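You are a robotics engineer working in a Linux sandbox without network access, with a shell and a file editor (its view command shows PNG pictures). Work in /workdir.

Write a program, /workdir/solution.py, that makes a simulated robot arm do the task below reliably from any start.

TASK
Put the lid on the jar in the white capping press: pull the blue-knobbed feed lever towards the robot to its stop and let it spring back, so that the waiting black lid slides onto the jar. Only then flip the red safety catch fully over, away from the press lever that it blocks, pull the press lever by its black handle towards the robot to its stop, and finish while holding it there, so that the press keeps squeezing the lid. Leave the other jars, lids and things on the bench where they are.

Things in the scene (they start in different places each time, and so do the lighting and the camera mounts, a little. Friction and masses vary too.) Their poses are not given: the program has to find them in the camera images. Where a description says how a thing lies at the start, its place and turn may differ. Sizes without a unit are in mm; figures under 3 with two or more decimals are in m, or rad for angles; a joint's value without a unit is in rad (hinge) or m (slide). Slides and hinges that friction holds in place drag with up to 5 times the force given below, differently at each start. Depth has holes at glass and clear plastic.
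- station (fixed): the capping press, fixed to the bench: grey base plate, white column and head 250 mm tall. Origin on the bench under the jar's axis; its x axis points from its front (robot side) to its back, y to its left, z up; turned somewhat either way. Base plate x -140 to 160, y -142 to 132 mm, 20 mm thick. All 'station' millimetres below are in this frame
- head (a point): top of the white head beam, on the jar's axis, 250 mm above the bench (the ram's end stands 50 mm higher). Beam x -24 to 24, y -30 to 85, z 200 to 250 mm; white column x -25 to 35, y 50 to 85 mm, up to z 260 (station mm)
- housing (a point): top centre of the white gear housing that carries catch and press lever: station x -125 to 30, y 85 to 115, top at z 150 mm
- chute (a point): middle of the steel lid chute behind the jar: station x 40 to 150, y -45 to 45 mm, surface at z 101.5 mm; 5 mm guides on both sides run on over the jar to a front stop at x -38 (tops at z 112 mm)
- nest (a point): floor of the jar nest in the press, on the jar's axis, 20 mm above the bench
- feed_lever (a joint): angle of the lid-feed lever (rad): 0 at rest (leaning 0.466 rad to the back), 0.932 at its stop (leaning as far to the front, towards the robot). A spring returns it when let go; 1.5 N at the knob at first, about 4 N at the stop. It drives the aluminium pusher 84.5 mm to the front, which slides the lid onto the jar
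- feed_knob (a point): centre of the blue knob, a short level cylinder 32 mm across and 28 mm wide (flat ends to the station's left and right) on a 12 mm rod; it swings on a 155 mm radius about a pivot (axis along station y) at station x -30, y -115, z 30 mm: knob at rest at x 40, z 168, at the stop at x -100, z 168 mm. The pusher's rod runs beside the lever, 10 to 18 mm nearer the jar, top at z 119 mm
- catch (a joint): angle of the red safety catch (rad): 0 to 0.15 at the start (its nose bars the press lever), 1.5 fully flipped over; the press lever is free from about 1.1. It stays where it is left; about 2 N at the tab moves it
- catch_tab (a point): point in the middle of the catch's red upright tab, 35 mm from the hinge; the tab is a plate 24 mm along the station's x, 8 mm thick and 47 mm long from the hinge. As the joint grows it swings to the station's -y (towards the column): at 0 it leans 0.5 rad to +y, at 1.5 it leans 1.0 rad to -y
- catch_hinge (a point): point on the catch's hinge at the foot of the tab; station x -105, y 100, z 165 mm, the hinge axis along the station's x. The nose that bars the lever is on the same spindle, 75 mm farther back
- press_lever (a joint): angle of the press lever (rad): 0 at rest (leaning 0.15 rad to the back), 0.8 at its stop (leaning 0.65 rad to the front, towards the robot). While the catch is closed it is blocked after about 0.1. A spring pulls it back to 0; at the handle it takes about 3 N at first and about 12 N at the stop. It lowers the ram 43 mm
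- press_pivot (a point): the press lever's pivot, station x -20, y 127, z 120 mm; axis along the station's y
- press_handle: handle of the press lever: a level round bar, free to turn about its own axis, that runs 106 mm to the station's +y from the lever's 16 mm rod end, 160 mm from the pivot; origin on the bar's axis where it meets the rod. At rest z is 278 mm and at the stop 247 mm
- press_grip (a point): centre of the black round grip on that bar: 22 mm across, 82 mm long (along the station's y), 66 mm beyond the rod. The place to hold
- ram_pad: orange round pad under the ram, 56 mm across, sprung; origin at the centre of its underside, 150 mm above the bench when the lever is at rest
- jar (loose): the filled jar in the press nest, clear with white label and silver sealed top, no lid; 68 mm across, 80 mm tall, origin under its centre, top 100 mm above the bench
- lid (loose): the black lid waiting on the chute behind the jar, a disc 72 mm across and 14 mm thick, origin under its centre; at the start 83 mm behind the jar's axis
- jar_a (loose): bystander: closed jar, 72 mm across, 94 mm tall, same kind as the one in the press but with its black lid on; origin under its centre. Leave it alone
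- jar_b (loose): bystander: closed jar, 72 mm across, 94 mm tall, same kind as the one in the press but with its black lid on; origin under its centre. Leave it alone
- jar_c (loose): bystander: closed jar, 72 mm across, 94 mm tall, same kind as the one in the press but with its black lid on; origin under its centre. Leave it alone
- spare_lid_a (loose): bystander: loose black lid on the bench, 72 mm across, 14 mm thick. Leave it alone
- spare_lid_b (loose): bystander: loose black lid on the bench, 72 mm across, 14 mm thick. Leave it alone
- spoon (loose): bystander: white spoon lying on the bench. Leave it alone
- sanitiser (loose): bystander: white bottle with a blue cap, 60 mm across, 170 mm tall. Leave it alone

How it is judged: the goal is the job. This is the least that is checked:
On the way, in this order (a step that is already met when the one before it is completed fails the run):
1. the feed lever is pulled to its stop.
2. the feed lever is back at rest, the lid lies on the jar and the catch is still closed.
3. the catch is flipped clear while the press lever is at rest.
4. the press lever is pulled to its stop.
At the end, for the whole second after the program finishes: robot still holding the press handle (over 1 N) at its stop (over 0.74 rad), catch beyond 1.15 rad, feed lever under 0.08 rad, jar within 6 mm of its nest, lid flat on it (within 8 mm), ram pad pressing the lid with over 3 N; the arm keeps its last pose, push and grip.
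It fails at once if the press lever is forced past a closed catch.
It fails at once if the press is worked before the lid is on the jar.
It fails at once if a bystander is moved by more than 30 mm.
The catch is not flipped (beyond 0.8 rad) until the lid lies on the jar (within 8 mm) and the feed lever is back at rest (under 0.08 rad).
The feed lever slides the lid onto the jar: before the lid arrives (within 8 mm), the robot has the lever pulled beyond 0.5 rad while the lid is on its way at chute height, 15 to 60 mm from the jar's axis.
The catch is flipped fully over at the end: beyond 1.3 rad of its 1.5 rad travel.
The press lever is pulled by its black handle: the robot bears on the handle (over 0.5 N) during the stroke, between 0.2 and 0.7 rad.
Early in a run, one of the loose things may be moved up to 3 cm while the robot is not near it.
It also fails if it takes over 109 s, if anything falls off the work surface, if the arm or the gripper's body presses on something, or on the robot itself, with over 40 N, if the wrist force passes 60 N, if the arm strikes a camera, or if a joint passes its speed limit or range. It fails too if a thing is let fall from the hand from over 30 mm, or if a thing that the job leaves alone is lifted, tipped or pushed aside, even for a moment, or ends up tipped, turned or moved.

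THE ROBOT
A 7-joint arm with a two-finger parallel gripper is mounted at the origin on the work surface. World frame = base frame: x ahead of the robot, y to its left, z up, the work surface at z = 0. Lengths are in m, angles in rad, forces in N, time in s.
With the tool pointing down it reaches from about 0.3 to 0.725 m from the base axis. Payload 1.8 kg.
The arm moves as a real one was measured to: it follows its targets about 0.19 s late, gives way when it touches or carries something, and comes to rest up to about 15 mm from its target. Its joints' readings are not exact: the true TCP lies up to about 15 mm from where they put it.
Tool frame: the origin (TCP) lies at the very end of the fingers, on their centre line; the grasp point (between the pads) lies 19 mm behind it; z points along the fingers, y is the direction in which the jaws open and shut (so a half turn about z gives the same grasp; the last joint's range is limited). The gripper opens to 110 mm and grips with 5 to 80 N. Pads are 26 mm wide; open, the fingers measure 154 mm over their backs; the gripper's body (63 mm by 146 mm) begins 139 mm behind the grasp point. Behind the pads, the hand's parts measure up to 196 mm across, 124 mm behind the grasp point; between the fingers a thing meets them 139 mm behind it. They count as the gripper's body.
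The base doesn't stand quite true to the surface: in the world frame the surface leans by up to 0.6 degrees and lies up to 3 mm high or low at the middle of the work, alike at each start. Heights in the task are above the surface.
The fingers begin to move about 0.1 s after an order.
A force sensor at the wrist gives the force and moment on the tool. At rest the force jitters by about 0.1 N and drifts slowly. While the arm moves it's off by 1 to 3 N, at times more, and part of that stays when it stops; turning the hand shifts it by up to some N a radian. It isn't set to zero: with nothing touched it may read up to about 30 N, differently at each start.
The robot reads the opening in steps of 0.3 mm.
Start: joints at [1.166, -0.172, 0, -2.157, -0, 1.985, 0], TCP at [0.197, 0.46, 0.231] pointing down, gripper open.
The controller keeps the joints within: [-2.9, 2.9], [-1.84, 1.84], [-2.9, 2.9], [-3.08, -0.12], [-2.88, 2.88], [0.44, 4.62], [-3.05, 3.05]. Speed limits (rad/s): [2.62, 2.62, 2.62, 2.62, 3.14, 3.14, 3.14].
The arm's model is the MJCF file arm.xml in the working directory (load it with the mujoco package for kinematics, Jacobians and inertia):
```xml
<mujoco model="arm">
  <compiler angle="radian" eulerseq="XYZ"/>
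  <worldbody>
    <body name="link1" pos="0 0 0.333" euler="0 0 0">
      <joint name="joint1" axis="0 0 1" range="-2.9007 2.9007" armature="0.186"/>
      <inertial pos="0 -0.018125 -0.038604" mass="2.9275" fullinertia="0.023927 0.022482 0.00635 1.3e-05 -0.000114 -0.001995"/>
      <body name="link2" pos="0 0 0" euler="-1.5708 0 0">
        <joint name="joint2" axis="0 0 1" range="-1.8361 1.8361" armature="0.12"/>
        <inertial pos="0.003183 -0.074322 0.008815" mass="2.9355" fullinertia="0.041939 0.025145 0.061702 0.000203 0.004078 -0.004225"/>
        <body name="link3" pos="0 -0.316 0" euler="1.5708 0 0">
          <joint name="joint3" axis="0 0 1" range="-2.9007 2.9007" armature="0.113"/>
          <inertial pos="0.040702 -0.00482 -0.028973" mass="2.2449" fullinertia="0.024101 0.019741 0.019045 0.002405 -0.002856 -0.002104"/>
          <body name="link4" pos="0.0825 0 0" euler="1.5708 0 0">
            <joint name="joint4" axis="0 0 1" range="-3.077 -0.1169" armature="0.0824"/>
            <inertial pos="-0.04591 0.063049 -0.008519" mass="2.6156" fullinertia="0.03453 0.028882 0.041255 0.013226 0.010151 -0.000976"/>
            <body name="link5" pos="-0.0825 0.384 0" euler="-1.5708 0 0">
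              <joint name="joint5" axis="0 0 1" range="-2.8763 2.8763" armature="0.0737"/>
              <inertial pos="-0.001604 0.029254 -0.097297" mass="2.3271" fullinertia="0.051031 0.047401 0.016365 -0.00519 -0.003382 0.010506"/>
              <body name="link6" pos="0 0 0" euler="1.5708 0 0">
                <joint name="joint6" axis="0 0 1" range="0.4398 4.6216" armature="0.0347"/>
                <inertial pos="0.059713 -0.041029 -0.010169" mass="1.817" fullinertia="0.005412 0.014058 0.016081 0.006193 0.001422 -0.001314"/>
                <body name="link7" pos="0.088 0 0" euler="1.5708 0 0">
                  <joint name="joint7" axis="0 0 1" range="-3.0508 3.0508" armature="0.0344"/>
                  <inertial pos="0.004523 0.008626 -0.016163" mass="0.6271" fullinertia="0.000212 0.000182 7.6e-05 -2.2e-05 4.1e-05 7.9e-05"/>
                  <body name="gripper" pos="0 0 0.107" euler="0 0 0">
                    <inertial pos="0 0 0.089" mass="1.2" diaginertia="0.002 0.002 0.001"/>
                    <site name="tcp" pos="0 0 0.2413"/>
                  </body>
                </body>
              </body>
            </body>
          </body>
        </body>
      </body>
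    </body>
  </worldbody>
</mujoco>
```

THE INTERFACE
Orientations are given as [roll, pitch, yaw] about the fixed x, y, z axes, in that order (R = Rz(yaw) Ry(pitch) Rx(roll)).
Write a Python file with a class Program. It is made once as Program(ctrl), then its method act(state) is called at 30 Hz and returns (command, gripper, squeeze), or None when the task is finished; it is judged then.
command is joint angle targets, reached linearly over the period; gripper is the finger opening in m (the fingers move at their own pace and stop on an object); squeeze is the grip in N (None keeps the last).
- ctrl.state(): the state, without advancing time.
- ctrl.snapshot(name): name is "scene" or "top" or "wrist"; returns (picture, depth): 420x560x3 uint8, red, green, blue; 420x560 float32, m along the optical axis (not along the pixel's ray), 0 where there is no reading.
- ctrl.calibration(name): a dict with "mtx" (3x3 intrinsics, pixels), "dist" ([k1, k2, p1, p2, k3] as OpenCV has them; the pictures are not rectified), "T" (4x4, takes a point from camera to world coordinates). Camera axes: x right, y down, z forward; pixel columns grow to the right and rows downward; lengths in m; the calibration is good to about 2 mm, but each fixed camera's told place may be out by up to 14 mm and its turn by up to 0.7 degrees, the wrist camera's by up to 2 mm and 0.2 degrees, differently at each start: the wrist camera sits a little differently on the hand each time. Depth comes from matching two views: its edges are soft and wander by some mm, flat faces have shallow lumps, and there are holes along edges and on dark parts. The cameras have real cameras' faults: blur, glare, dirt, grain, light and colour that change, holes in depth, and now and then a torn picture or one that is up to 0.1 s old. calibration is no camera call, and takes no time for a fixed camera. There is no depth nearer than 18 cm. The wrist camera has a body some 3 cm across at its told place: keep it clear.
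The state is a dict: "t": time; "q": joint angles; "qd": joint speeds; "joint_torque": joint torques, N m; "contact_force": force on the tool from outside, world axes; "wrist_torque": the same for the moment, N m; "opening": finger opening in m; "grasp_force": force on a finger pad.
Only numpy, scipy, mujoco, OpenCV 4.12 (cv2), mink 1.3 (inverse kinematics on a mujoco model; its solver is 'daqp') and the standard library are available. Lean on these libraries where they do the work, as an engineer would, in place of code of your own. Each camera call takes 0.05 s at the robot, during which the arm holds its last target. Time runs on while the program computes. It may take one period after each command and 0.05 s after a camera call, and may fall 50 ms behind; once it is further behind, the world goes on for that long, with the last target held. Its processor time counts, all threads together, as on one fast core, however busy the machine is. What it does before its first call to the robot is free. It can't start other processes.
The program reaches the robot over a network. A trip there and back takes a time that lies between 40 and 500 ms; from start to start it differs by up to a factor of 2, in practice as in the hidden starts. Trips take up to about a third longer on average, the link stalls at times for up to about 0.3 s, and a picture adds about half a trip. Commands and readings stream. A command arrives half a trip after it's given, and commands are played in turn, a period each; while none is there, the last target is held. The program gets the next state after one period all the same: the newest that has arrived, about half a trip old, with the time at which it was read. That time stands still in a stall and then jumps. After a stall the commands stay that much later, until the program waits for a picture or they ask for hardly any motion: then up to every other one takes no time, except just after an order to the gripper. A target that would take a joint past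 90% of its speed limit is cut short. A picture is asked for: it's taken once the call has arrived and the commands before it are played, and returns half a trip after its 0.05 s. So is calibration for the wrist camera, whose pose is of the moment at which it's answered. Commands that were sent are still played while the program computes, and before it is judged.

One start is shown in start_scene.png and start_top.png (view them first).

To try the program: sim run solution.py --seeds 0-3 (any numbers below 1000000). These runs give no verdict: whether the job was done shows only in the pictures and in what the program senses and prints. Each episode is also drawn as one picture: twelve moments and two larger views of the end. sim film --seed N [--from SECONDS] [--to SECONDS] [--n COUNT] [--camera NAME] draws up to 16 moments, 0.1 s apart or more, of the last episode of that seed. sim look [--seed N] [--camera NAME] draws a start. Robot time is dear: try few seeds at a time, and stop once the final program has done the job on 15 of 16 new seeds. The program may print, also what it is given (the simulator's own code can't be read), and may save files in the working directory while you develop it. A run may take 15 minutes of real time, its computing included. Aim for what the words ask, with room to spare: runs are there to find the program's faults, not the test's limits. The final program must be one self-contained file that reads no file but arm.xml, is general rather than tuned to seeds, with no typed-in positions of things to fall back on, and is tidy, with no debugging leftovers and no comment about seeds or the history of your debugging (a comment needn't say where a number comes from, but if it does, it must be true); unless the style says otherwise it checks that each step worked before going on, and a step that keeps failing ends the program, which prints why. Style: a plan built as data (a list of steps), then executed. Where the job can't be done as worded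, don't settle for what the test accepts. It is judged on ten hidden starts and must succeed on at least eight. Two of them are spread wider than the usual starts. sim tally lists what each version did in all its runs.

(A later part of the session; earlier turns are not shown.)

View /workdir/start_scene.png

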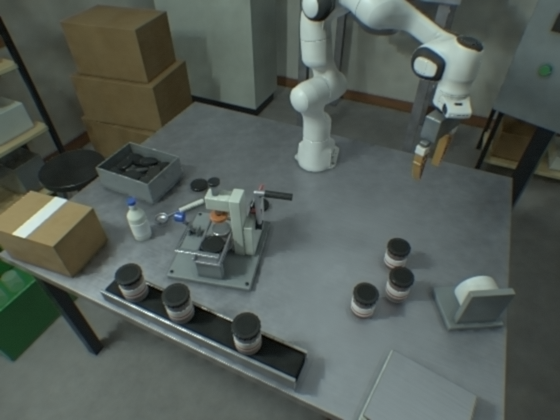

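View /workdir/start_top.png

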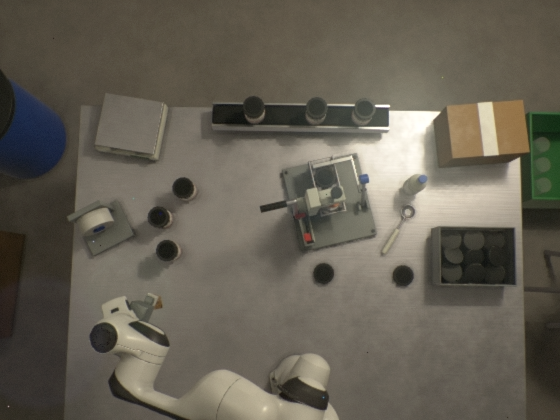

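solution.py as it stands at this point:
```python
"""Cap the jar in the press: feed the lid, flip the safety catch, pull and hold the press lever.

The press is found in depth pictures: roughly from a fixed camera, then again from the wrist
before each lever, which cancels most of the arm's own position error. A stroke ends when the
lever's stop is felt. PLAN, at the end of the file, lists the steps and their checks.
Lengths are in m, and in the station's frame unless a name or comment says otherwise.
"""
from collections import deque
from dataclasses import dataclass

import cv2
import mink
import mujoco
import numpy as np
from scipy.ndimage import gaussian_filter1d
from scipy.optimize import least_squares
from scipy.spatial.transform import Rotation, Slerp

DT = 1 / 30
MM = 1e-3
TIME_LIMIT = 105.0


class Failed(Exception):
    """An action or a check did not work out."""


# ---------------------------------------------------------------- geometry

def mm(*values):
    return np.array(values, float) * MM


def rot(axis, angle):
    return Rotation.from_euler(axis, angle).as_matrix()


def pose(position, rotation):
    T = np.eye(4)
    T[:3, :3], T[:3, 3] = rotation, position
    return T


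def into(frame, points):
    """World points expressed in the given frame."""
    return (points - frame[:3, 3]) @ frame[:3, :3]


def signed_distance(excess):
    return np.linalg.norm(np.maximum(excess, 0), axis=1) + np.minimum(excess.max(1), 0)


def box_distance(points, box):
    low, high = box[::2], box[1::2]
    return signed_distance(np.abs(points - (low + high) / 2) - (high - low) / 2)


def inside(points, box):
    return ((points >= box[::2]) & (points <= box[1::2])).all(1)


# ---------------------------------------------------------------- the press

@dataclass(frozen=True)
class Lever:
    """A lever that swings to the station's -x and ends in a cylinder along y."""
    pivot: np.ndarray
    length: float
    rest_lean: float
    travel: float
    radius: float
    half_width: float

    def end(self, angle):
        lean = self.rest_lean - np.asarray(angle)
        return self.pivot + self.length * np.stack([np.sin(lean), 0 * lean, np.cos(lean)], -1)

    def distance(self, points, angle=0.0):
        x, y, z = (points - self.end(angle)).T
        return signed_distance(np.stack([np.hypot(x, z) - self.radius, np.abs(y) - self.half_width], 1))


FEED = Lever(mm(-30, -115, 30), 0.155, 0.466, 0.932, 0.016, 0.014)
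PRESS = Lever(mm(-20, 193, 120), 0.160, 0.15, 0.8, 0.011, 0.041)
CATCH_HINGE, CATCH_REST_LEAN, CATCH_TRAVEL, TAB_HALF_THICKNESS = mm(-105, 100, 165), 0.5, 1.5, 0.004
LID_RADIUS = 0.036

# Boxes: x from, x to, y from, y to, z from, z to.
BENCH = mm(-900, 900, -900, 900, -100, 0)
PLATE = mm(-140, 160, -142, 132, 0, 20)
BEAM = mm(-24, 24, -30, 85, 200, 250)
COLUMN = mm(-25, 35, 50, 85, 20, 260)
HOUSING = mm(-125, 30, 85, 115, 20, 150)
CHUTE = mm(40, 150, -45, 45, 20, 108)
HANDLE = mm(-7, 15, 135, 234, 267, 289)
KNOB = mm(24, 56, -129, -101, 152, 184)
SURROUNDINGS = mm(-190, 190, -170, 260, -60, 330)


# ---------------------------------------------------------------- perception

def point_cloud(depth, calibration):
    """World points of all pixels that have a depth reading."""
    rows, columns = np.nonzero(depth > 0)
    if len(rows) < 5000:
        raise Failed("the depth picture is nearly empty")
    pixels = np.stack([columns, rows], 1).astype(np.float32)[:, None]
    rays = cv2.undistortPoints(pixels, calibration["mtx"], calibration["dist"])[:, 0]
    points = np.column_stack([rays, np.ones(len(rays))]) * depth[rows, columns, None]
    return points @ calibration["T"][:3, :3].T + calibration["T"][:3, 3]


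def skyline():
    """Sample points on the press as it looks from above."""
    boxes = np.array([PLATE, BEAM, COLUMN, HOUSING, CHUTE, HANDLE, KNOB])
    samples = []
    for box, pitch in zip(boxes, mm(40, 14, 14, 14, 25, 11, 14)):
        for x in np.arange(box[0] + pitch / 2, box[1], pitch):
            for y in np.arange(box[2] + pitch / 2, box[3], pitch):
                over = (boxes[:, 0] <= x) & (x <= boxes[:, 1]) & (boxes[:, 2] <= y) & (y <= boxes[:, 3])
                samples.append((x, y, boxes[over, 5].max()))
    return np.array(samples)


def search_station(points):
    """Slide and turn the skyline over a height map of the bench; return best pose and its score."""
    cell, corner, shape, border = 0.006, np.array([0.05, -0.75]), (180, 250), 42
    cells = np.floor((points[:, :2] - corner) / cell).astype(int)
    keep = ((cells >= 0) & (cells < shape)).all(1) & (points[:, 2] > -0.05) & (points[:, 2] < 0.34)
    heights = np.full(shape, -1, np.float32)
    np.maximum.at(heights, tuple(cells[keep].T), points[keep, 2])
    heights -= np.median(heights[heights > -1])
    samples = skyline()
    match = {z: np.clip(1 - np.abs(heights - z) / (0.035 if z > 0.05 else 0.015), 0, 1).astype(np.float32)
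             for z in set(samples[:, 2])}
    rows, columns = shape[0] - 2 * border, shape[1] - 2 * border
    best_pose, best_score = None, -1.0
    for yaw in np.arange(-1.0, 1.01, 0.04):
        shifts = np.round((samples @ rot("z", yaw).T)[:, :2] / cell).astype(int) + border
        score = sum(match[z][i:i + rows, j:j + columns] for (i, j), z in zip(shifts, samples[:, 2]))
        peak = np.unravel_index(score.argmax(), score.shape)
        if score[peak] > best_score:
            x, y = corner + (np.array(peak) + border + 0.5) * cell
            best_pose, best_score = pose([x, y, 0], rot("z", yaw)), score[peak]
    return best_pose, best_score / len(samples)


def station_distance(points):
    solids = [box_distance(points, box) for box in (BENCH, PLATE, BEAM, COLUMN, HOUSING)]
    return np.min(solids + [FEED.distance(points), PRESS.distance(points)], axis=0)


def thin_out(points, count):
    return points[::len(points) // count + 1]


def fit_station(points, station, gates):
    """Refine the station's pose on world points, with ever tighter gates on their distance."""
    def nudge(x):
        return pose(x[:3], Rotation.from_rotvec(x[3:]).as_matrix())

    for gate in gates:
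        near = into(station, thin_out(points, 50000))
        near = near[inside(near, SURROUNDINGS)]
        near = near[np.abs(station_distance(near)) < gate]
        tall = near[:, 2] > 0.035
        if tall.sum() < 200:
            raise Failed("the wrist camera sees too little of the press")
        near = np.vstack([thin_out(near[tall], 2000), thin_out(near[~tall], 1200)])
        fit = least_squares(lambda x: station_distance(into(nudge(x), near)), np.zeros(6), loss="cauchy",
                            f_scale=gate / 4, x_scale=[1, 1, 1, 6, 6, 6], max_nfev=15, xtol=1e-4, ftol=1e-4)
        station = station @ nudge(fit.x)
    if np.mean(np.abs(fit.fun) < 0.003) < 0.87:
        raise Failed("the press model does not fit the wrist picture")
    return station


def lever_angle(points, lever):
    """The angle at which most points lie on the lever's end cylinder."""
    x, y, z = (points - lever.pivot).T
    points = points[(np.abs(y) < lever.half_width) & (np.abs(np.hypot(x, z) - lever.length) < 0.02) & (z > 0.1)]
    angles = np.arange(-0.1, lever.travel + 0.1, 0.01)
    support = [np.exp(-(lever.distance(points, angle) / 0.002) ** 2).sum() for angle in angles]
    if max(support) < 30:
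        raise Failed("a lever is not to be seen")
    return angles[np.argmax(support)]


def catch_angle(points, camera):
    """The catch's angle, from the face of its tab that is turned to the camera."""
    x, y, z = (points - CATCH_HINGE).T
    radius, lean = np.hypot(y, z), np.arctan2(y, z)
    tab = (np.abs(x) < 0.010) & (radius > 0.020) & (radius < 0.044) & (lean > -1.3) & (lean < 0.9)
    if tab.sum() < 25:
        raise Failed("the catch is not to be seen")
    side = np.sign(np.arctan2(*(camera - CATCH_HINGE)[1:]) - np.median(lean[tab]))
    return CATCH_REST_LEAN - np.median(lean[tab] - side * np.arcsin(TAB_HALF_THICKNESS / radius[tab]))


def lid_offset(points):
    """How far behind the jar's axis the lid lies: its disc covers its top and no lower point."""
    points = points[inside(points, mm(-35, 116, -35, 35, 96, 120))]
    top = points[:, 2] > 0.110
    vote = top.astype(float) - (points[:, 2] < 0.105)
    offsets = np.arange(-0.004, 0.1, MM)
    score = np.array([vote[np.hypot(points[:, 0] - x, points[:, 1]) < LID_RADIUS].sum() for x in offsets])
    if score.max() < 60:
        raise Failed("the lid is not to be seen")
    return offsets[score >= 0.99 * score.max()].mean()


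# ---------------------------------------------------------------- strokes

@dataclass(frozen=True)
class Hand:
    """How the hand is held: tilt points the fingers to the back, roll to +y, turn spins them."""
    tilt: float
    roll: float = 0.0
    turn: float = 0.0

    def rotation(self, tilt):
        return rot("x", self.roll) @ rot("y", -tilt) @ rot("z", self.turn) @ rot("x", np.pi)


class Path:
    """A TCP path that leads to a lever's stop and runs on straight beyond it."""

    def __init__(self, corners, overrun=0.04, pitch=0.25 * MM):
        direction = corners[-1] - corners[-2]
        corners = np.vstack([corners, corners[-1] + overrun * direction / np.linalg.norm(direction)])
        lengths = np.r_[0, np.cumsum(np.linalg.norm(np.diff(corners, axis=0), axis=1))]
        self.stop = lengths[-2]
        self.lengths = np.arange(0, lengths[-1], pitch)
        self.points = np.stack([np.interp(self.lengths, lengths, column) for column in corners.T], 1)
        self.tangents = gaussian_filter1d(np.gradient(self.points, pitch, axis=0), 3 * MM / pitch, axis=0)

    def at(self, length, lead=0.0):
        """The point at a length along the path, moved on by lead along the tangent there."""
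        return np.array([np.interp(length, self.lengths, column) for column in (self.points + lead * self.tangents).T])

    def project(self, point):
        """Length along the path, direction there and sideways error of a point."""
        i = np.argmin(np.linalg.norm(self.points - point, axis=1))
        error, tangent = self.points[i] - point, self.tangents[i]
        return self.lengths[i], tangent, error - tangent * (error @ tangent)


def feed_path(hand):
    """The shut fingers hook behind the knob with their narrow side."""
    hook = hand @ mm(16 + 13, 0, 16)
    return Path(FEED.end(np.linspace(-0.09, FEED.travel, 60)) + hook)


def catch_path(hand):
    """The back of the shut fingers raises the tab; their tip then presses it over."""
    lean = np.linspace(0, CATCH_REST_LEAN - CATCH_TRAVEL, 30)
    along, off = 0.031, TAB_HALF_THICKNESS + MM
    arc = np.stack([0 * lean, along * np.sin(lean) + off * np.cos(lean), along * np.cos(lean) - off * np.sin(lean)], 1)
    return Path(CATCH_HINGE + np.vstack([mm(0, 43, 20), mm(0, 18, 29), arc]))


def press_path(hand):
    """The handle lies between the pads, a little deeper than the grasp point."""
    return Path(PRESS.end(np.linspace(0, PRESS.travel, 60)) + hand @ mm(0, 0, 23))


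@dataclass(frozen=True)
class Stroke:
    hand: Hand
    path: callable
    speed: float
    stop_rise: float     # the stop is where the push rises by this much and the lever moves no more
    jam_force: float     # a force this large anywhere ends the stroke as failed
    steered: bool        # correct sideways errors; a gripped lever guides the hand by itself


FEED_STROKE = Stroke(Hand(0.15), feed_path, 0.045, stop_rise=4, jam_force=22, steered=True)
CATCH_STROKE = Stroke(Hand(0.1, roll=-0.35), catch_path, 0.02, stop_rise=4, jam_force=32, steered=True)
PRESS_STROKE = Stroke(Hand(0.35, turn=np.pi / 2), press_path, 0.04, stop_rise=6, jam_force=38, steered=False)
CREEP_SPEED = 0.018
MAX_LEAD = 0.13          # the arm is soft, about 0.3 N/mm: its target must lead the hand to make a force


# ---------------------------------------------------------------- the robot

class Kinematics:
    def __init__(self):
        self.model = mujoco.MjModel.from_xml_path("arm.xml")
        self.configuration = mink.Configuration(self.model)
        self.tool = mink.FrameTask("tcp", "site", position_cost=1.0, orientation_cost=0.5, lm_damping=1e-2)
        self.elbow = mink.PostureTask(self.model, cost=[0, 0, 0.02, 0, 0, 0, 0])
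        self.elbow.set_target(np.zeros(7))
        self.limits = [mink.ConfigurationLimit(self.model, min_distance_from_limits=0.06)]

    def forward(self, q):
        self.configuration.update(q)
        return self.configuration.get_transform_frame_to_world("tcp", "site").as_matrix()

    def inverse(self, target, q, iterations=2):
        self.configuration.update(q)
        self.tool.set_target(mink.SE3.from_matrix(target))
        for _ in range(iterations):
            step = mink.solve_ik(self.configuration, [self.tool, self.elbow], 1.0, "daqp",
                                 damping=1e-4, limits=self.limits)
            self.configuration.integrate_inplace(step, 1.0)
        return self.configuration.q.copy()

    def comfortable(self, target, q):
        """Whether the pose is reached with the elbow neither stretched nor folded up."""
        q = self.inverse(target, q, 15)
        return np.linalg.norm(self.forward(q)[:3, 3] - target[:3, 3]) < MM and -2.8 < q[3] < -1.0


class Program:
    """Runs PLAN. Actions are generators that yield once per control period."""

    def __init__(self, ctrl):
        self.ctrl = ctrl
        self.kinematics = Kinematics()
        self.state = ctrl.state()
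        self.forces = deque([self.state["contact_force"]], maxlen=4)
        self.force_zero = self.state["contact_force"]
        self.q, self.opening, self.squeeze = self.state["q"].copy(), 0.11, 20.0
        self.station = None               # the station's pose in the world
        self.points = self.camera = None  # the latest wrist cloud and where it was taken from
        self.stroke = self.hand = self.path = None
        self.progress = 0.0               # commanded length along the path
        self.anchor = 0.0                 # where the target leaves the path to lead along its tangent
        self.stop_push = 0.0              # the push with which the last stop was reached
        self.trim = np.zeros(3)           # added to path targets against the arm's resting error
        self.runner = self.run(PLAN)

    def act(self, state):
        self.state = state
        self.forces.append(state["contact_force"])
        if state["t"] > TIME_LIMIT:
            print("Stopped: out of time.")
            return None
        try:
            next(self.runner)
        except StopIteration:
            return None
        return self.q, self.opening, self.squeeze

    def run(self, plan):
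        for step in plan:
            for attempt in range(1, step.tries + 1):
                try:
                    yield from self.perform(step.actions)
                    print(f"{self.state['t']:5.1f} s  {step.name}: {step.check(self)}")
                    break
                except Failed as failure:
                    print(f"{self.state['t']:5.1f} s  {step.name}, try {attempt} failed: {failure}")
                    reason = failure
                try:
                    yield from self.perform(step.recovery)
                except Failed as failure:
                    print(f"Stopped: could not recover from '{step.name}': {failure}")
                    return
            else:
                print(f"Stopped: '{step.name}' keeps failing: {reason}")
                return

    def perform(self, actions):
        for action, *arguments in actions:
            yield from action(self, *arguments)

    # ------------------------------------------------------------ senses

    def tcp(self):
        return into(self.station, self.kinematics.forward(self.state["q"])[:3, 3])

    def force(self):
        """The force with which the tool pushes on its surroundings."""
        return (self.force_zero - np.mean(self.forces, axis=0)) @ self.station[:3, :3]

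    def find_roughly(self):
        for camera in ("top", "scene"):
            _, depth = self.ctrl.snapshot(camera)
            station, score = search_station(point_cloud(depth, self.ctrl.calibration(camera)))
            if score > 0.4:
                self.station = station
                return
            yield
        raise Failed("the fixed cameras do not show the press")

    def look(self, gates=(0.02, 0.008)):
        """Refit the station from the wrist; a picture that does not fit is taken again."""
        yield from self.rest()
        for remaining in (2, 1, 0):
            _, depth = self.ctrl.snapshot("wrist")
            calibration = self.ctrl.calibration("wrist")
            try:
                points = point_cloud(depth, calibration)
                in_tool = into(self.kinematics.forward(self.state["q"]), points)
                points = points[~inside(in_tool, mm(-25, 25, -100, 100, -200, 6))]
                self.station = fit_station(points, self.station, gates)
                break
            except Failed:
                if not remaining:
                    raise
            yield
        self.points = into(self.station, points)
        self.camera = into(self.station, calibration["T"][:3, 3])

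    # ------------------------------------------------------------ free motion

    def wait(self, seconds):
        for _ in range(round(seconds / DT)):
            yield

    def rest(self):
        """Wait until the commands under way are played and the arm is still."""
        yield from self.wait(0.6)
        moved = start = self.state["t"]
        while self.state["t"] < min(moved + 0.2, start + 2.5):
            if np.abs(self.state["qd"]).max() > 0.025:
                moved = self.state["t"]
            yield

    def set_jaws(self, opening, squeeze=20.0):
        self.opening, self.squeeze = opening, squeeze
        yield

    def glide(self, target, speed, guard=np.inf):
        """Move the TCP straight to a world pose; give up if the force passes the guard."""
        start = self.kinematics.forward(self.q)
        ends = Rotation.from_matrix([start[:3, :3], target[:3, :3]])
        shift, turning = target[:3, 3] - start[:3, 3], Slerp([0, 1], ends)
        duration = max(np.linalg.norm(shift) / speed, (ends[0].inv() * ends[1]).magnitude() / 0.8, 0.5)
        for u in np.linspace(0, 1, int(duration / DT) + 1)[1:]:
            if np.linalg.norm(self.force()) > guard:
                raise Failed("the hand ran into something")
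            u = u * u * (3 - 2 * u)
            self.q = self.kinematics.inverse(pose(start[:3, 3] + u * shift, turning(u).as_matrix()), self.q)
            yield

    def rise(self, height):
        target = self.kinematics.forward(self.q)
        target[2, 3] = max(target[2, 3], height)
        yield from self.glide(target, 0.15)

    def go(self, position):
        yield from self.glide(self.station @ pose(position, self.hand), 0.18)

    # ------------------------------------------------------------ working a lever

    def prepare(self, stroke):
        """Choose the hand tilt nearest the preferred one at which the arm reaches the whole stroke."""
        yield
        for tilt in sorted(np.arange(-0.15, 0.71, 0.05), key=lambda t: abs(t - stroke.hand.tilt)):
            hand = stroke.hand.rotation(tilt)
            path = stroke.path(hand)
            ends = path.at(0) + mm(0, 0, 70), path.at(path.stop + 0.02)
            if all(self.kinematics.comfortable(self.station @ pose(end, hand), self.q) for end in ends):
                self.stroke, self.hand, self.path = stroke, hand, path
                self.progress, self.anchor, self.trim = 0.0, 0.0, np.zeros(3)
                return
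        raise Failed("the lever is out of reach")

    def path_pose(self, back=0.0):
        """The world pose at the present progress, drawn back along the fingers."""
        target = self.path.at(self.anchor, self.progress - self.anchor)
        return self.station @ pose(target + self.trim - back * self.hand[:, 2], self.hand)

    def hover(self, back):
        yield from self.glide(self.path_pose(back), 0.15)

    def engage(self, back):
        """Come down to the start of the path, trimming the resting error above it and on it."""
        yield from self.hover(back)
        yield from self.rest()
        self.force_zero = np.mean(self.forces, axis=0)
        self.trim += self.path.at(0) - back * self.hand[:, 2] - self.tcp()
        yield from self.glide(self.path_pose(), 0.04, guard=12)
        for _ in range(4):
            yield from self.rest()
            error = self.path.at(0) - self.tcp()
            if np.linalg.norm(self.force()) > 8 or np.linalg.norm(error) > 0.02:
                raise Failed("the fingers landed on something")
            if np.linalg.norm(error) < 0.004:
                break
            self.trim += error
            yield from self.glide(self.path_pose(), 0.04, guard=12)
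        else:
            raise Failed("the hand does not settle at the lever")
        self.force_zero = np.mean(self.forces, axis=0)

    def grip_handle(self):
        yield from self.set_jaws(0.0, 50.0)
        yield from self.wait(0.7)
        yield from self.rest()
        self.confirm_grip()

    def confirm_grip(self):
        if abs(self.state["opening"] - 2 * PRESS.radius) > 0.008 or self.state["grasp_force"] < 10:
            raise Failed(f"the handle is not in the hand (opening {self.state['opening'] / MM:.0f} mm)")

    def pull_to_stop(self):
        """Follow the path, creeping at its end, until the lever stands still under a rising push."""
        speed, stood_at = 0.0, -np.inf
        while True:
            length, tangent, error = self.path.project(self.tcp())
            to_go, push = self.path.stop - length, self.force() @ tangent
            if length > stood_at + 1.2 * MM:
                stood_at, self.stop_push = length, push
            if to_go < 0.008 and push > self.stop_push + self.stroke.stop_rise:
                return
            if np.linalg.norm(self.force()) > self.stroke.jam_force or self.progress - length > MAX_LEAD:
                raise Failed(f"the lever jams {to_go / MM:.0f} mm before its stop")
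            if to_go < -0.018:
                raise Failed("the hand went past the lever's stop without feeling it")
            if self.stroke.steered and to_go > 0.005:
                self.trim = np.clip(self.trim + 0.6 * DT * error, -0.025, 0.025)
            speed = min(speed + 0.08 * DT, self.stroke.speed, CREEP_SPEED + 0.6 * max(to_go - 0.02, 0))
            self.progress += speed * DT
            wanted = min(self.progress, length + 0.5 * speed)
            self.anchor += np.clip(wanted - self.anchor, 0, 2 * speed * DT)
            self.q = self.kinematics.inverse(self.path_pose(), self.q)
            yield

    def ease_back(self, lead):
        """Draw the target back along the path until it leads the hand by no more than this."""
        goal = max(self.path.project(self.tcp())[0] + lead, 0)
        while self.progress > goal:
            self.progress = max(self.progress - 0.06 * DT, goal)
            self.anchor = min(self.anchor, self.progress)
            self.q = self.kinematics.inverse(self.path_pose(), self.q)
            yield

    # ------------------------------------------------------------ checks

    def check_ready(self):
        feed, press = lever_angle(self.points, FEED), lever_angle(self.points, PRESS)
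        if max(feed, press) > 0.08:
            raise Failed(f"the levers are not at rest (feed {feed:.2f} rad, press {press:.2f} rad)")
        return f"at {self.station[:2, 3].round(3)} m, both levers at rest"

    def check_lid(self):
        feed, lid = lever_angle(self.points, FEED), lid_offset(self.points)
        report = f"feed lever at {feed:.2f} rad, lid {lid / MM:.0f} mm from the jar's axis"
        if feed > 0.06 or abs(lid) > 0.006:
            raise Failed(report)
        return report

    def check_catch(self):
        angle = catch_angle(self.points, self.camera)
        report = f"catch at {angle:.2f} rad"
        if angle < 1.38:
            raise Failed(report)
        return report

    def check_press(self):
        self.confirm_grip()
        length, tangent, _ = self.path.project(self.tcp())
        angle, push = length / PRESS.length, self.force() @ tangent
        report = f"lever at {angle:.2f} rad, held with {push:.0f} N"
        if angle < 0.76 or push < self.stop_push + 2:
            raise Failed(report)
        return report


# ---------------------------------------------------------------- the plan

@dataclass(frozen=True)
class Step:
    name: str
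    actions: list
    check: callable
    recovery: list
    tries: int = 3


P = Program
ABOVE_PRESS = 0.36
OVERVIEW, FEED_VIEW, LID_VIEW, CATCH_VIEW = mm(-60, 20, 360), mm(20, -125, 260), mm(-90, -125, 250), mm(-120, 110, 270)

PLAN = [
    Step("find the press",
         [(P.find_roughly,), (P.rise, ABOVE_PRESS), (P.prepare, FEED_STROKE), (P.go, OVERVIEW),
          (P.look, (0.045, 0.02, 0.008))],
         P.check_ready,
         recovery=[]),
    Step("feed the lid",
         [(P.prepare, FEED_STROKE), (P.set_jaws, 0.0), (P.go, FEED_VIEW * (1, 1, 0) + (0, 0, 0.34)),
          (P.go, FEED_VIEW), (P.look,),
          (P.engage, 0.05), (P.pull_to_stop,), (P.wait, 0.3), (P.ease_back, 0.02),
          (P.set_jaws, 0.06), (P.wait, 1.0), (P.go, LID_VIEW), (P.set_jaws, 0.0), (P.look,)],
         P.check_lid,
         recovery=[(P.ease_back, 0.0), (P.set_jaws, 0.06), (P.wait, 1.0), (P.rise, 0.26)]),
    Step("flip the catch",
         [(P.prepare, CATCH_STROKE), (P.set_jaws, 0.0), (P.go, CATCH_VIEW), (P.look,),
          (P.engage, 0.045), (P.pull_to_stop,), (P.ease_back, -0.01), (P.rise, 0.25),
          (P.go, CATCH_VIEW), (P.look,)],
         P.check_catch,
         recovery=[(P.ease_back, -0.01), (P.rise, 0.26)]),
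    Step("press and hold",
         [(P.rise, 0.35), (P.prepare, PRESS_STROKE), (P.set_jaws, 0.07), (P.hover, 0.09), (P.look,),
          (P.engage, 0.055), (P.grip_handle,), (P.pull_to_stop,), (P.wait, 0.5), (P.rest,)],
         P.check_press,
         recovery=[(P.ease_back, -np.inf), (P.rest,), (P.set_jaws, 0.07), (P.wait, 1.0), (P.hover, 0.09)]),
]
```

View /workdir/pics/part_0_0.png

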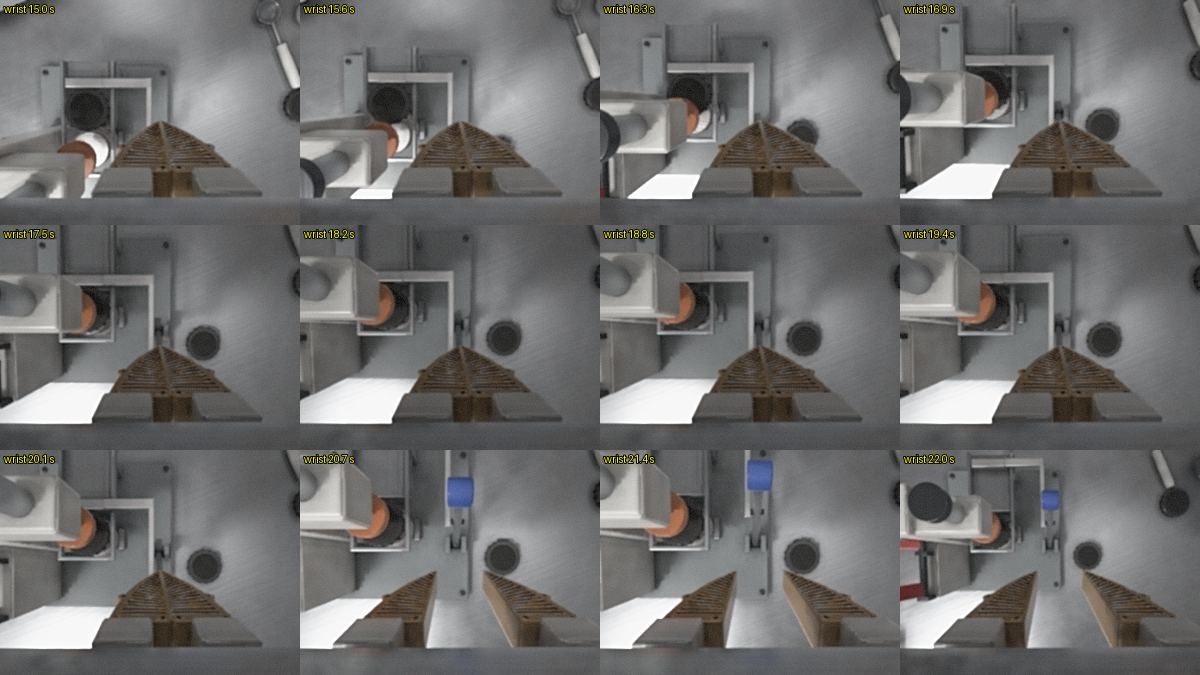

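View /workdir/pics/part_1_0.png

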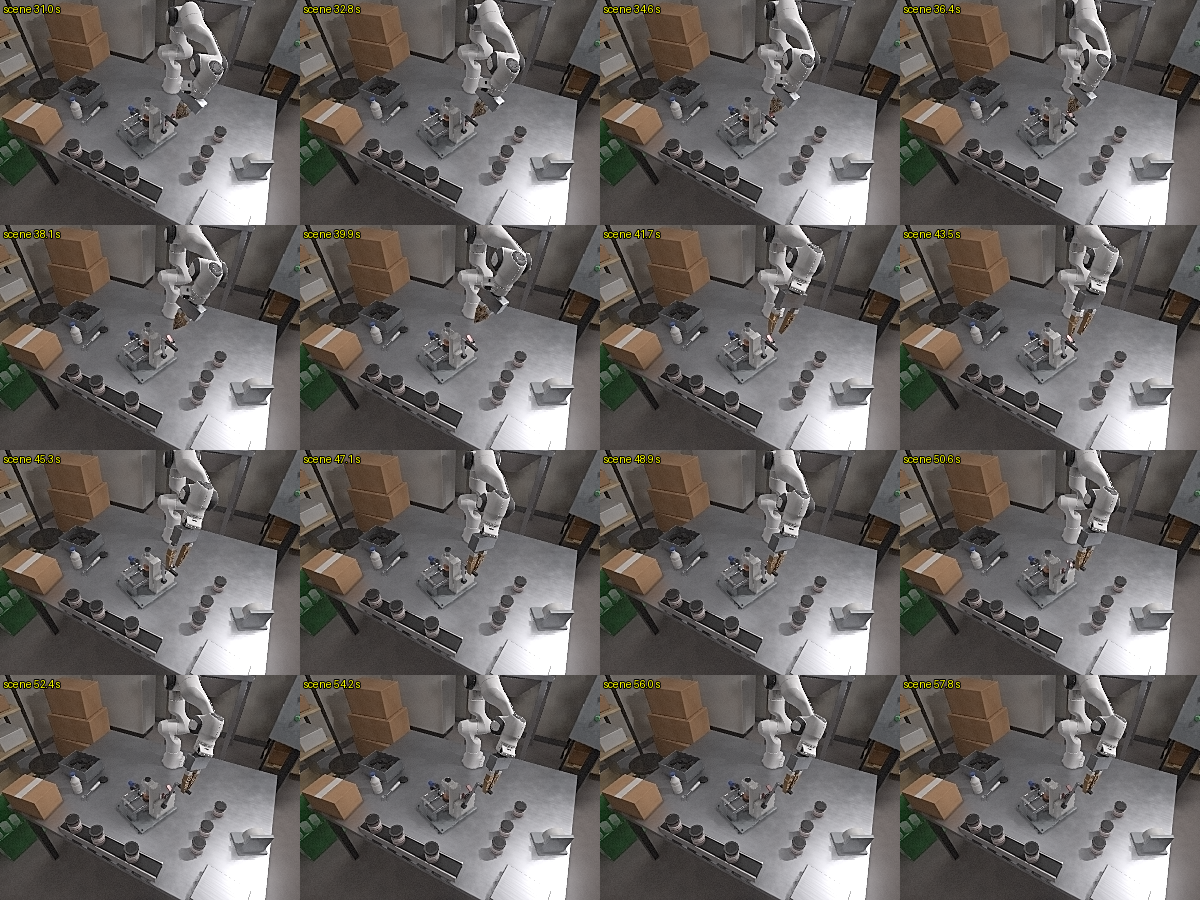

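```bash
cd /workdir; cat > off.py <<'E'
import solution as S, numpy as np, itertools, sys
from multiprocessing import Pool
from solution import *
q0=np.array([1.166,-0.172,0,-2.157,0,1.985,0])
def st(q,t): return dict(t=t,q=q,qd=0*q,contact_force=np.zeros(3),opening=.02,grasp_force=40)
class C:
    def state(s): return st(q0,0)
def one(a):
    p=Program(C()); p.station=pose([a[0],a[1],0],rot('z',a[2])); worst=[0]; inv=p.kinematics.inverse
    def chk(T,q,iterations=2):
        r=inv(T,q,iterations)
        if iterations==2: worst[0]=max(worst[0],np.linalg.norm(p.kinematics.forward(r)[:3,3]-T[:3,3]))
        return r
    p.kinematics.inverse=chk; Q=[q0]; tl=[]
    def pull(lead):
        while p.progress<p.path.stop+lead:
            p.progress+=.002; p.anchor=min(p.progress,p.path.stop); p.q=chk(p.path_pose(),p.q); yield
    try:
      for step,lead in zip(PLAN,(0,.045,.04,.085)):
        for f,*r in step.actions:
            if f.__name__ in('find_roughly','look','wait','rest','grip_handle'): continue
            g=pull(lead) if f.__name__=='pull_to_stop' else f(p,*r)
            for _ in g: Q.append(p.q); p.state=st(p.q,len(Q)*DT)
        tl.append(round(float(np.arcsin(p.hand[0,2])),2))
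    except Failed as e: return a,'FAIL',step.name,str(e)
    Q=np.array(Q); v=(np.abs(np.diff(Q,axis=0))/DT/[2.62,2.62,2.62,2.62,3.14,3.14,3.14]).max()
    return a,tl[1:],'err %.1f v %.2f q4 %.2f %.2f q2 %.2f q6 %.2f q7 %.2f'%(worst[0]*1e3,v,Q[:,3].min(),Q[:,3].max(),Q[:,1].min(),Q[:,5].min(),np.abs(Q[:,6]).max())
with Pool(4) as pl:
    for r in pl.map(one,list(itertools.product((.45,.5,.62,.68),(-.15,.05,.25),(-.7,0,.7)))): print(*r)
E
OMP_NUM_THREADS=1 python off.py
cat > marg.py <<'E'
from solution import *
import pickle,sys
for f in sys.argv[1:]:
    L=pickle.load(open(f,'rb'))['looks']; o=L[0][2]
    sup=lambda p,l:int(np.exp(-(l.distance(p)/.002)**2).sum())
    p=L[2][2]; q=p[inside(p,mm(-35,116,-35,35,110,120))]
    def tab(p):
        x,y,z=(p-CATCH_HINGE).T; r=np.hypot(y,z); return int(((abs(x)<.01)&(r>.02)&(r<.044)&(z>.005)).sum())
    print(f,len(L),'knob',sup(o,FEED),sup(p,FEED),'grip',sup(o,PRESS),sup(L[-1][2],PRESS),'lid',(np.hypot(q[:,0],q[:,1])<.036).sum(),'tab',tab(L[4][2]),'catch before %.2f'%catch_angle(L[3][2],L[3][3]),'fit',[round(float(np.mean(np.abs(d[np.abs(d)<.008])<.003)),2) for d in (station_distance(l[2][inside(l[2],SURROUNDINGS)]) for l in L)])
E
python marg.py d/r_*
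```

```text
(0.45, -0.15, -0.7) [0.05, 0.1, 0.35] err 0.0 v 0.39 q4 -2.85 -1.84 q2 -0.71 q6 1.46 q7 1.05
(0.45, -0.15, 0) [0.15, 0.05, 0.1] err 0.0 v 0.46 q4 -2.98 -1.84 q2 -1.09 q6 1.59 q7 1.47
(0.45, -0.15, 0.7) FAIL flip the catch the lever is out of reach
(0.45, 0.05, -0.7) [-0.1, 0.1, 0.35] err 0.0 v 0.39 q4 -2.85 -1.55 q2 -0.74 q6 1.32 q7 1.32
(0.45, 0.05, 0) [0.1, 0.1, 0.35] err 0.0 v 0.47 q4 -2.91 -1.84 q2 -0.81 q6 1.51 q7 0.90
(0.45, 0.05, 0.7) [0.15, -0.15, -0.05] err 0.0 v 0.45 q4 -2.98 -1.84 q2 -1.21 q6 1.48 q7 1.85
(0.45, 0.25, -0.7) [0.15, 0.55, 0.35] err 0.0 v 0.59 q4 -2.72 -0.92 q2 -0.63 q6 1.12 q7 1.79
(0.45, 0.25, 0) [0.15, 0.1, 0.35] err 0.0 v 0.38 q4 -2.86 -1.64 q2 -0.72 q6 1.41 q7 1.09
(0.45, 0.25, 0.7) [0.15, 0.1, 0.25] err 0.0 v 0.44 q4 -2.97 -1.84 q2 -0.96 q6 1.66 q7 1.33
(0.5, -0.15, -0.7) [0.15, 0.1, 0.35] err 0.0 v 0.39 q4 -2.83 -1.72 q2 -0.66 q6 1.45 q7 1.02
(0.5, -0.15, 0) [0.15, 0.1, 0.2] err 0.0 v 0.44 q4 -2.97 -1.79 q2 -0.99 q6 1.66 q7 1.46
(0.5, -0.15, 0.7) [0.15, -0.1, 0.05] err 0.0 v 0.41 q4 -2.91 -1.47 q2 -0.99 q6 1.65 q7 2.82
(0.5, 0.05, -0.7) [0.1, 0.1, 0.35] err 0.0 v 0.47 q4 -2.85 -1.35 q2 -0.74 q6 1.28 q7 1.27
(0.5, 0.05, 0) [0.15, 0.1, 0.35] err 0.0 v 0.41 q4 -2.84 -1.84 q2 -0.68 q6 1.56 q7 0.92
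(0.5, 0.05, 0.7) [0.15, -0.05, 0.05] err 0.0 v 0.41 q4 -2.97 -1.72 q2 -1.12 q6 1.64 q7 1.98
(0.5, 0.25, -0.7) FAIL flip the catch the lever is out of reach
(0.5, 0.25, 0) [0.15, 0.1, 0.35] err 0.0 v 0.38 q4 -2.74 -1.53 q2 -0.55 q6 1.41 q7 1.02
(0.5, 0.25, 0.7) [0.15, 0.1, 0.3] err 0.0 v 0.44 q4 -2.96 -1.68 q2 -0.88 q6 1.66 q7 1.41
(0.62, -0.15, -0.7) [0.15, 0.1, 0.35] err 0.0 v 0.42 q4 -2.51 -1.15 q2 -0.47 q6 1.33 q7 0.95
(0.62, -0.15, 0) [0.15, 0.1, 0.35] err 0.0 v 0.44 q4 -2.83 -1.31 q2 -0.61 q6 1.66 q7 1.47
(0.62, -0.15, 0.7) [0.2, 0.1, 0.35] err 0.3 v 0.71 q4 -2.79 -0.64 q2 -0.66 q6 1.46 q7 2.99
(0.62, 0.05, -0.7) [0.15, 0.35, 0.4] err 0.0 v 0.49 q4 -2.55 -1.01 q2 -0.38 q6 1.30 q7 1.33
(0.62, 0.05, 0) [0.15, 0.1, 0.35] err 0.0 v 0.41 q4 -2.60 -1.60 q2 -0.39 q6 1.61 q7 1.05
(0.62, 0.05, 0.7) [0.15, 0.1, 0.35] err 0.0 v 0.46 q4 -2.97 -1.10 q2 -0.88 q6 1.65 q7 2.36
(0.62, 0.25, -0.7) FAIL flip the catch the lever is out of reach
(0.62, 0.25, 0) [0.15, 0.1, 0.35] err 0.0 v 0.39 q4 -2.40 -1.12 q2 -0.22 q6 1.35 q7 0.86
(0.62, 0.25, 0.7) [0.15, 0.1, 0.35] err 0.0 v 0.44 q4 -2.80 -1.03 q2 -0.56 q6 1.65 q7 1.63
(0.68, -0.15, -0.7) [0.15, 0.2, 0.45] err 0.0 v 0.43 q4 -2.32 -0.90 q2 -0.41 q6 1.32 q7 0.95
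(0.68, -0.15, 0) [0.2, 0.1, 0.35] err 0.0 v 0.44 q4 -2.66 -1.07 q2 -0.49 q6 1.66 q7 1.48
(0.68, -0.15, 0.7) [0.5, 0.1, 0.35] err 0.1 v 0.63 q4 -2.65 -0.78 q2 -0.64 q6 1.66 q7 2.99
(0.68, 0.05, -0.7) [0.15, 0.6, 0.7] err 0.0 v 0.42 q4 -2.36 -1.07 q2 -0.27 q6 1.46 q7 1.48
(0.68, 0.05, 0) [0.15, 0.1, 0.35] err 0.0 v 0.41 q4 -2.45 -1.30 q2 -0.33 q6 1.59 q7 1.10
(0.68, 0.05, 0.7) [0.3, 0.1, 0.35] err 0.0 v 0.53 q4 -2.81 -0.97 q2 -0.62 q6 1.66 q7 2.41
(0.68, 0.25, -0.7) FAIL flip the catch the lever is out of reach
(0.68, 0.25, 0) [0.15, 0.15, 0.4] err 0.0 v 0.38 q4 -2.20 -0.89 q2 -0.20 q6 1.33 q7 0.82
(0.68, 0.25, 0.7) [0.35, 0.1, 0.35] err 0.0 v 0.45 q4 -2.66 -1.13 q2 -0.38 q6 1.66 q7 1.76
d/r_0.524_0.157.pkl 6 knob 506 828 grip 1839 1714 lid 1072 tab 514 catch before 0.04 fit [0.97, 0.98, 0.97, 0.97, 0.97, 0.99]
d/r_0.538_0.051.pkl 6 knob 631 1010 grip 2086 2035 lid 1121 tab 571 catch before 0.34 fit [0.97, 0.98, 0.98, 0.97, 0.97, 0.98]
d/r_0.614_0.023.pkl 6 knob 582 902 grip 1914 1869 lid 1056 tab 555 catch before 0.04 fit [0.97, 0.98, 0.98, 0.97, 0.97, 0.98]
```

```bash
cd /workdir; python - <<'E'
s=open('solution.py').read()
def rep(a,b):
    global s
    assert s.count(a)==1,a
    s=s.replace(a,b)
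rep('''    def rotation(self, tilt):
        return rot("x", self.roll) @ rot("y", -tilt) @ rot("z", self.turn) @ rot("x", np.pi)
''','''    def rotations(self):
        """This way of holding the hand, then others with another tilt or less roll, nearest first."""
        options = product(np.arange(-0.2, 0.71, 0.05), np.unique(np.linspace(self.roll, 0, 4)))
        for tilt, roll in sorted(options, key=lambda o: np.hypot(o[0] - self.tilt, o[1] - self.roll)):
            yield rot("x", roll) @ rot("y", -tilt) @ rot("z", self.turn) @ rot("x", np.pi)
''')
rep("from dataclasses import dataclass\n","from dataclasses import dataclass\nfrom itertools import product\n")
rep('''        """Choose the hand tilt nearest the preferred one at which the arm reaches the whole stroke."""
        yield
        for tilt in sorted(np.arange(-0.15, 0.71, 0.05), key=lambda t: abs(t - stroke.hand.tilt)):
            hand = stroke.hand.rotation(tilt)
''','''        """Choose the first way of holding the hand in which the arm reaches the whole stroke."""
        for hand in stroke.hand.rotations():
            yield
''')
rep("-2.8 < q[3] < -1.0","-2.83 < q[3] < -0.9")
rep("min_distance_from_limits=0.06","min_distance_from_limits=0.08")
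rep("FEED_VIEW * (1, 1, 0) + (0, 0, 0.34)","FEED_VIEW + mm(0, 0, 80)")
open('solution.py','w').write(s)
E
sed -i 's/tl.append(round(float(np.arcsin(p.hand\[0,2\])),2))/tl.append(np.arcsin(p.hand[:2,2]).round(2).tolist())/; s/(.45,.5,.62,.68),(-.15,.05,.25),(-.7,0,.7)/(.46,.56,.66),(-.15,.05,.22),(-.7,.7)/' off.py; OMP_NUM_THREADS=1 python off.py
python -c "
from solution import *
import pickle,glob
for f in glob.glob('d/r_*'):
    for l in pickle.load(open(f,'rb'))['looks'][:5]:
        try: print(f,round(l[0],1),l[3].round(2),round(catch_angle(l[2],l[3]),2))
        except Failed: pass
"
```

```text
(0.46, -0.15, -0.7) [[0.1, -0.0], [0.1, -0.35], [0.35, -0.0]] err 0.0 v 0.39 q4 -2.88 -1.84 q2 -0.74 q6 1.46 q7 1.05
(0.46, -0.15, 0.7) [[0.15, -0.0], [-0.05, -0.23], [-0.05, -0.0]] err 0.0 v 0.41 q4 -2.95 -1.63 q2 -1.11 q6 1.59 q7 2.76
(0.46, 0.05, -0.7) [[-0.0, -0.0], [0.1, -0.35], [0.35, -0.0]] err 0.0 v 0.42 q4 -2.89 -1.51 q2 -0.80 q6 1.31 q7 1.31
(0.46, 0.05, 0.7) [[0.15, -0.0], [-0.05, -0.23], [0.0, -0.0]] err 1.5 v 0.37 q4 -3.00 -1.84 q2 -1.23 q6 1.57 q7 1.89
(0.46, 0.22, -0.7) [[0.15, -0.0], [0.15, -0.35], [0.35, -0.0]] err 0.0 v 0.62 q4 -2.76 -0.72 q2 -0.67 q6 1.02 q7 1.52
(0.46, 0.22, 0.7) [[0.15, -0.0], [0.1, -0.35], [0.25, -0.0]] err 4.3 v 0.58 q4 -3.00 -1.84 q2 -1.04 q6 1.66 q7 1.40
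(0.56, -0.15, -0.7) [[0.15, -0.0], [0.1, -0.35], [0.35, -0.0]] err 0.0 v 0.38 q4 -2.68 -1.48 q2 -0.55 q6 1.42 q7 0.99
(0.56, -0.15, 0.7) [[0.15, -0.0], [0.1, -0.35], [0.35, -0.0]] err 0.5 v 0.48 q4 -2.91 -1.15 q2 -0.90 q6 1.62 q7 2.97
(0.56, 0.05, -0.7) [[0.15, -0.0], [0.1, -0.35], [0.35, -0.0]] err 0.0 v 0.54 q4 -2.72 -1.01 q2 -0.57 q6 1.19 q7 1.21
(0.56, 0.05, 0.7) [[0.15, -0.0], [0.1, -0.35], [0.2, -0.0]] err 0.0 v 0.42 q4 -2.98 -1.46 q2 -1.02 q6 1.66 q7 2.15
(0.56, 0.22, -0.7) [[0.15, -0.0], [0.1, -0.12], [0.6, -0.0]] err 19.6 v 1.90 q4 -2.53 -0.46 q2 -0.40 q6 1.14 q7 1.38
(0.56, 0.22, 0.7) [[0.15, -0.0], [0.1, -0.35], [0.35, -0.0]] err 0.0 v 0.44 q4 -2.97 -1.44 q2 -0.84 q6 1.66 q7 1.57
(0.66, -0.15, -0.7) [[0.15, -0.0], [0.1, -0.35], [0.35, -0.0]] err 0.0 v 0.48 q4 -2.38 -0.77 q2 -0.43 q6 1.20 q7 0.91
(0.66, -0.15, 0.7) [[0.35, -0.0], [0.1, -0.35], [0.35, -0.0]] err 1.9 v 2.08 q4 -2.70 -0.46 q2 -0.60 q6 1.48 q7 2.97
(0.66, 0.05, -0.7) [[0.15, -0.0], [0.25, -0.23], [0.55, -0.0]] err 0.0 v 0.49 q4 -2.43 -0.73 q2 -0.28 q6 1.29 q7 1.22
(0.66, 0.05, 0.7) [[0.2, -0.0], [0.1, -0.35], [0.35, -0.0]] err 0.0 v 0.57 q4 -2.86 -0.87 q2 -0.70 q6 1.60 q7 2.39
(0.66, 0.22, -0.7) FAIL press and hold the lever is out of reach
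(0.66, 0.22, 0.7) [[0.25, -0.0], [0.1, -0.35], [0.35, -0.0]] err 0.0 v 0.46 q4 -2.75 -1.04 q2 -0.50 q6 1.66 q7 1.81
d/r_0.538_0.051.pkl 4.6 [-0.02  0.04  0.58] 0.14
d/r_0.538_0.051.pkl 7.7 [ 0.06 -0.11  0.48] 0.14
d/r_0.538_0.051.pkl 22.5 [-0.05 -0.11  0.48] 0.14
d/r_0.538_0.051.pkl 25.7 [-0.07  0.2   0.48] 0.34
d/r_0.538_0.051.pkl 38.6 [-0.07  0.2   0.48] 1.5
d/r_0.614_0.023.pkl 5.0 [-0.02  0.04  0.58] 0.07
d/r_0.614_0.023.pkl 8.5 [ 0.06 -0.11  0.48] 0.08
d/r_0.614_0.023.pkl 22.4 [-0.05 -0.11  0.48] 0.07
d/r_0.614_0.023.pkl 25.5 [-0.07  0.2   0.47] 0.04
d/r_0.614_0.023.pkl 39.4 [-0.07  0.2   0.48] 1.51
d/r_0.524_0.157.pkl 4.0 [-0.04  0.06  0.58] 0.04
d/r_0.524_0.157.pkl 7.3 [ 0.06 -0.12  0.48] 0.06
d/r_0.524_0.157.pkl 20.7 [-0.05 -0.11  0.48] 0.05
d/r_0.524_0.157.pkl 23.7 [-0.07  0.2   0.47] 0.04
d/r_0.524_0.157.pkl 36.8 [-0.07  0.2   0.48] 1.49
```

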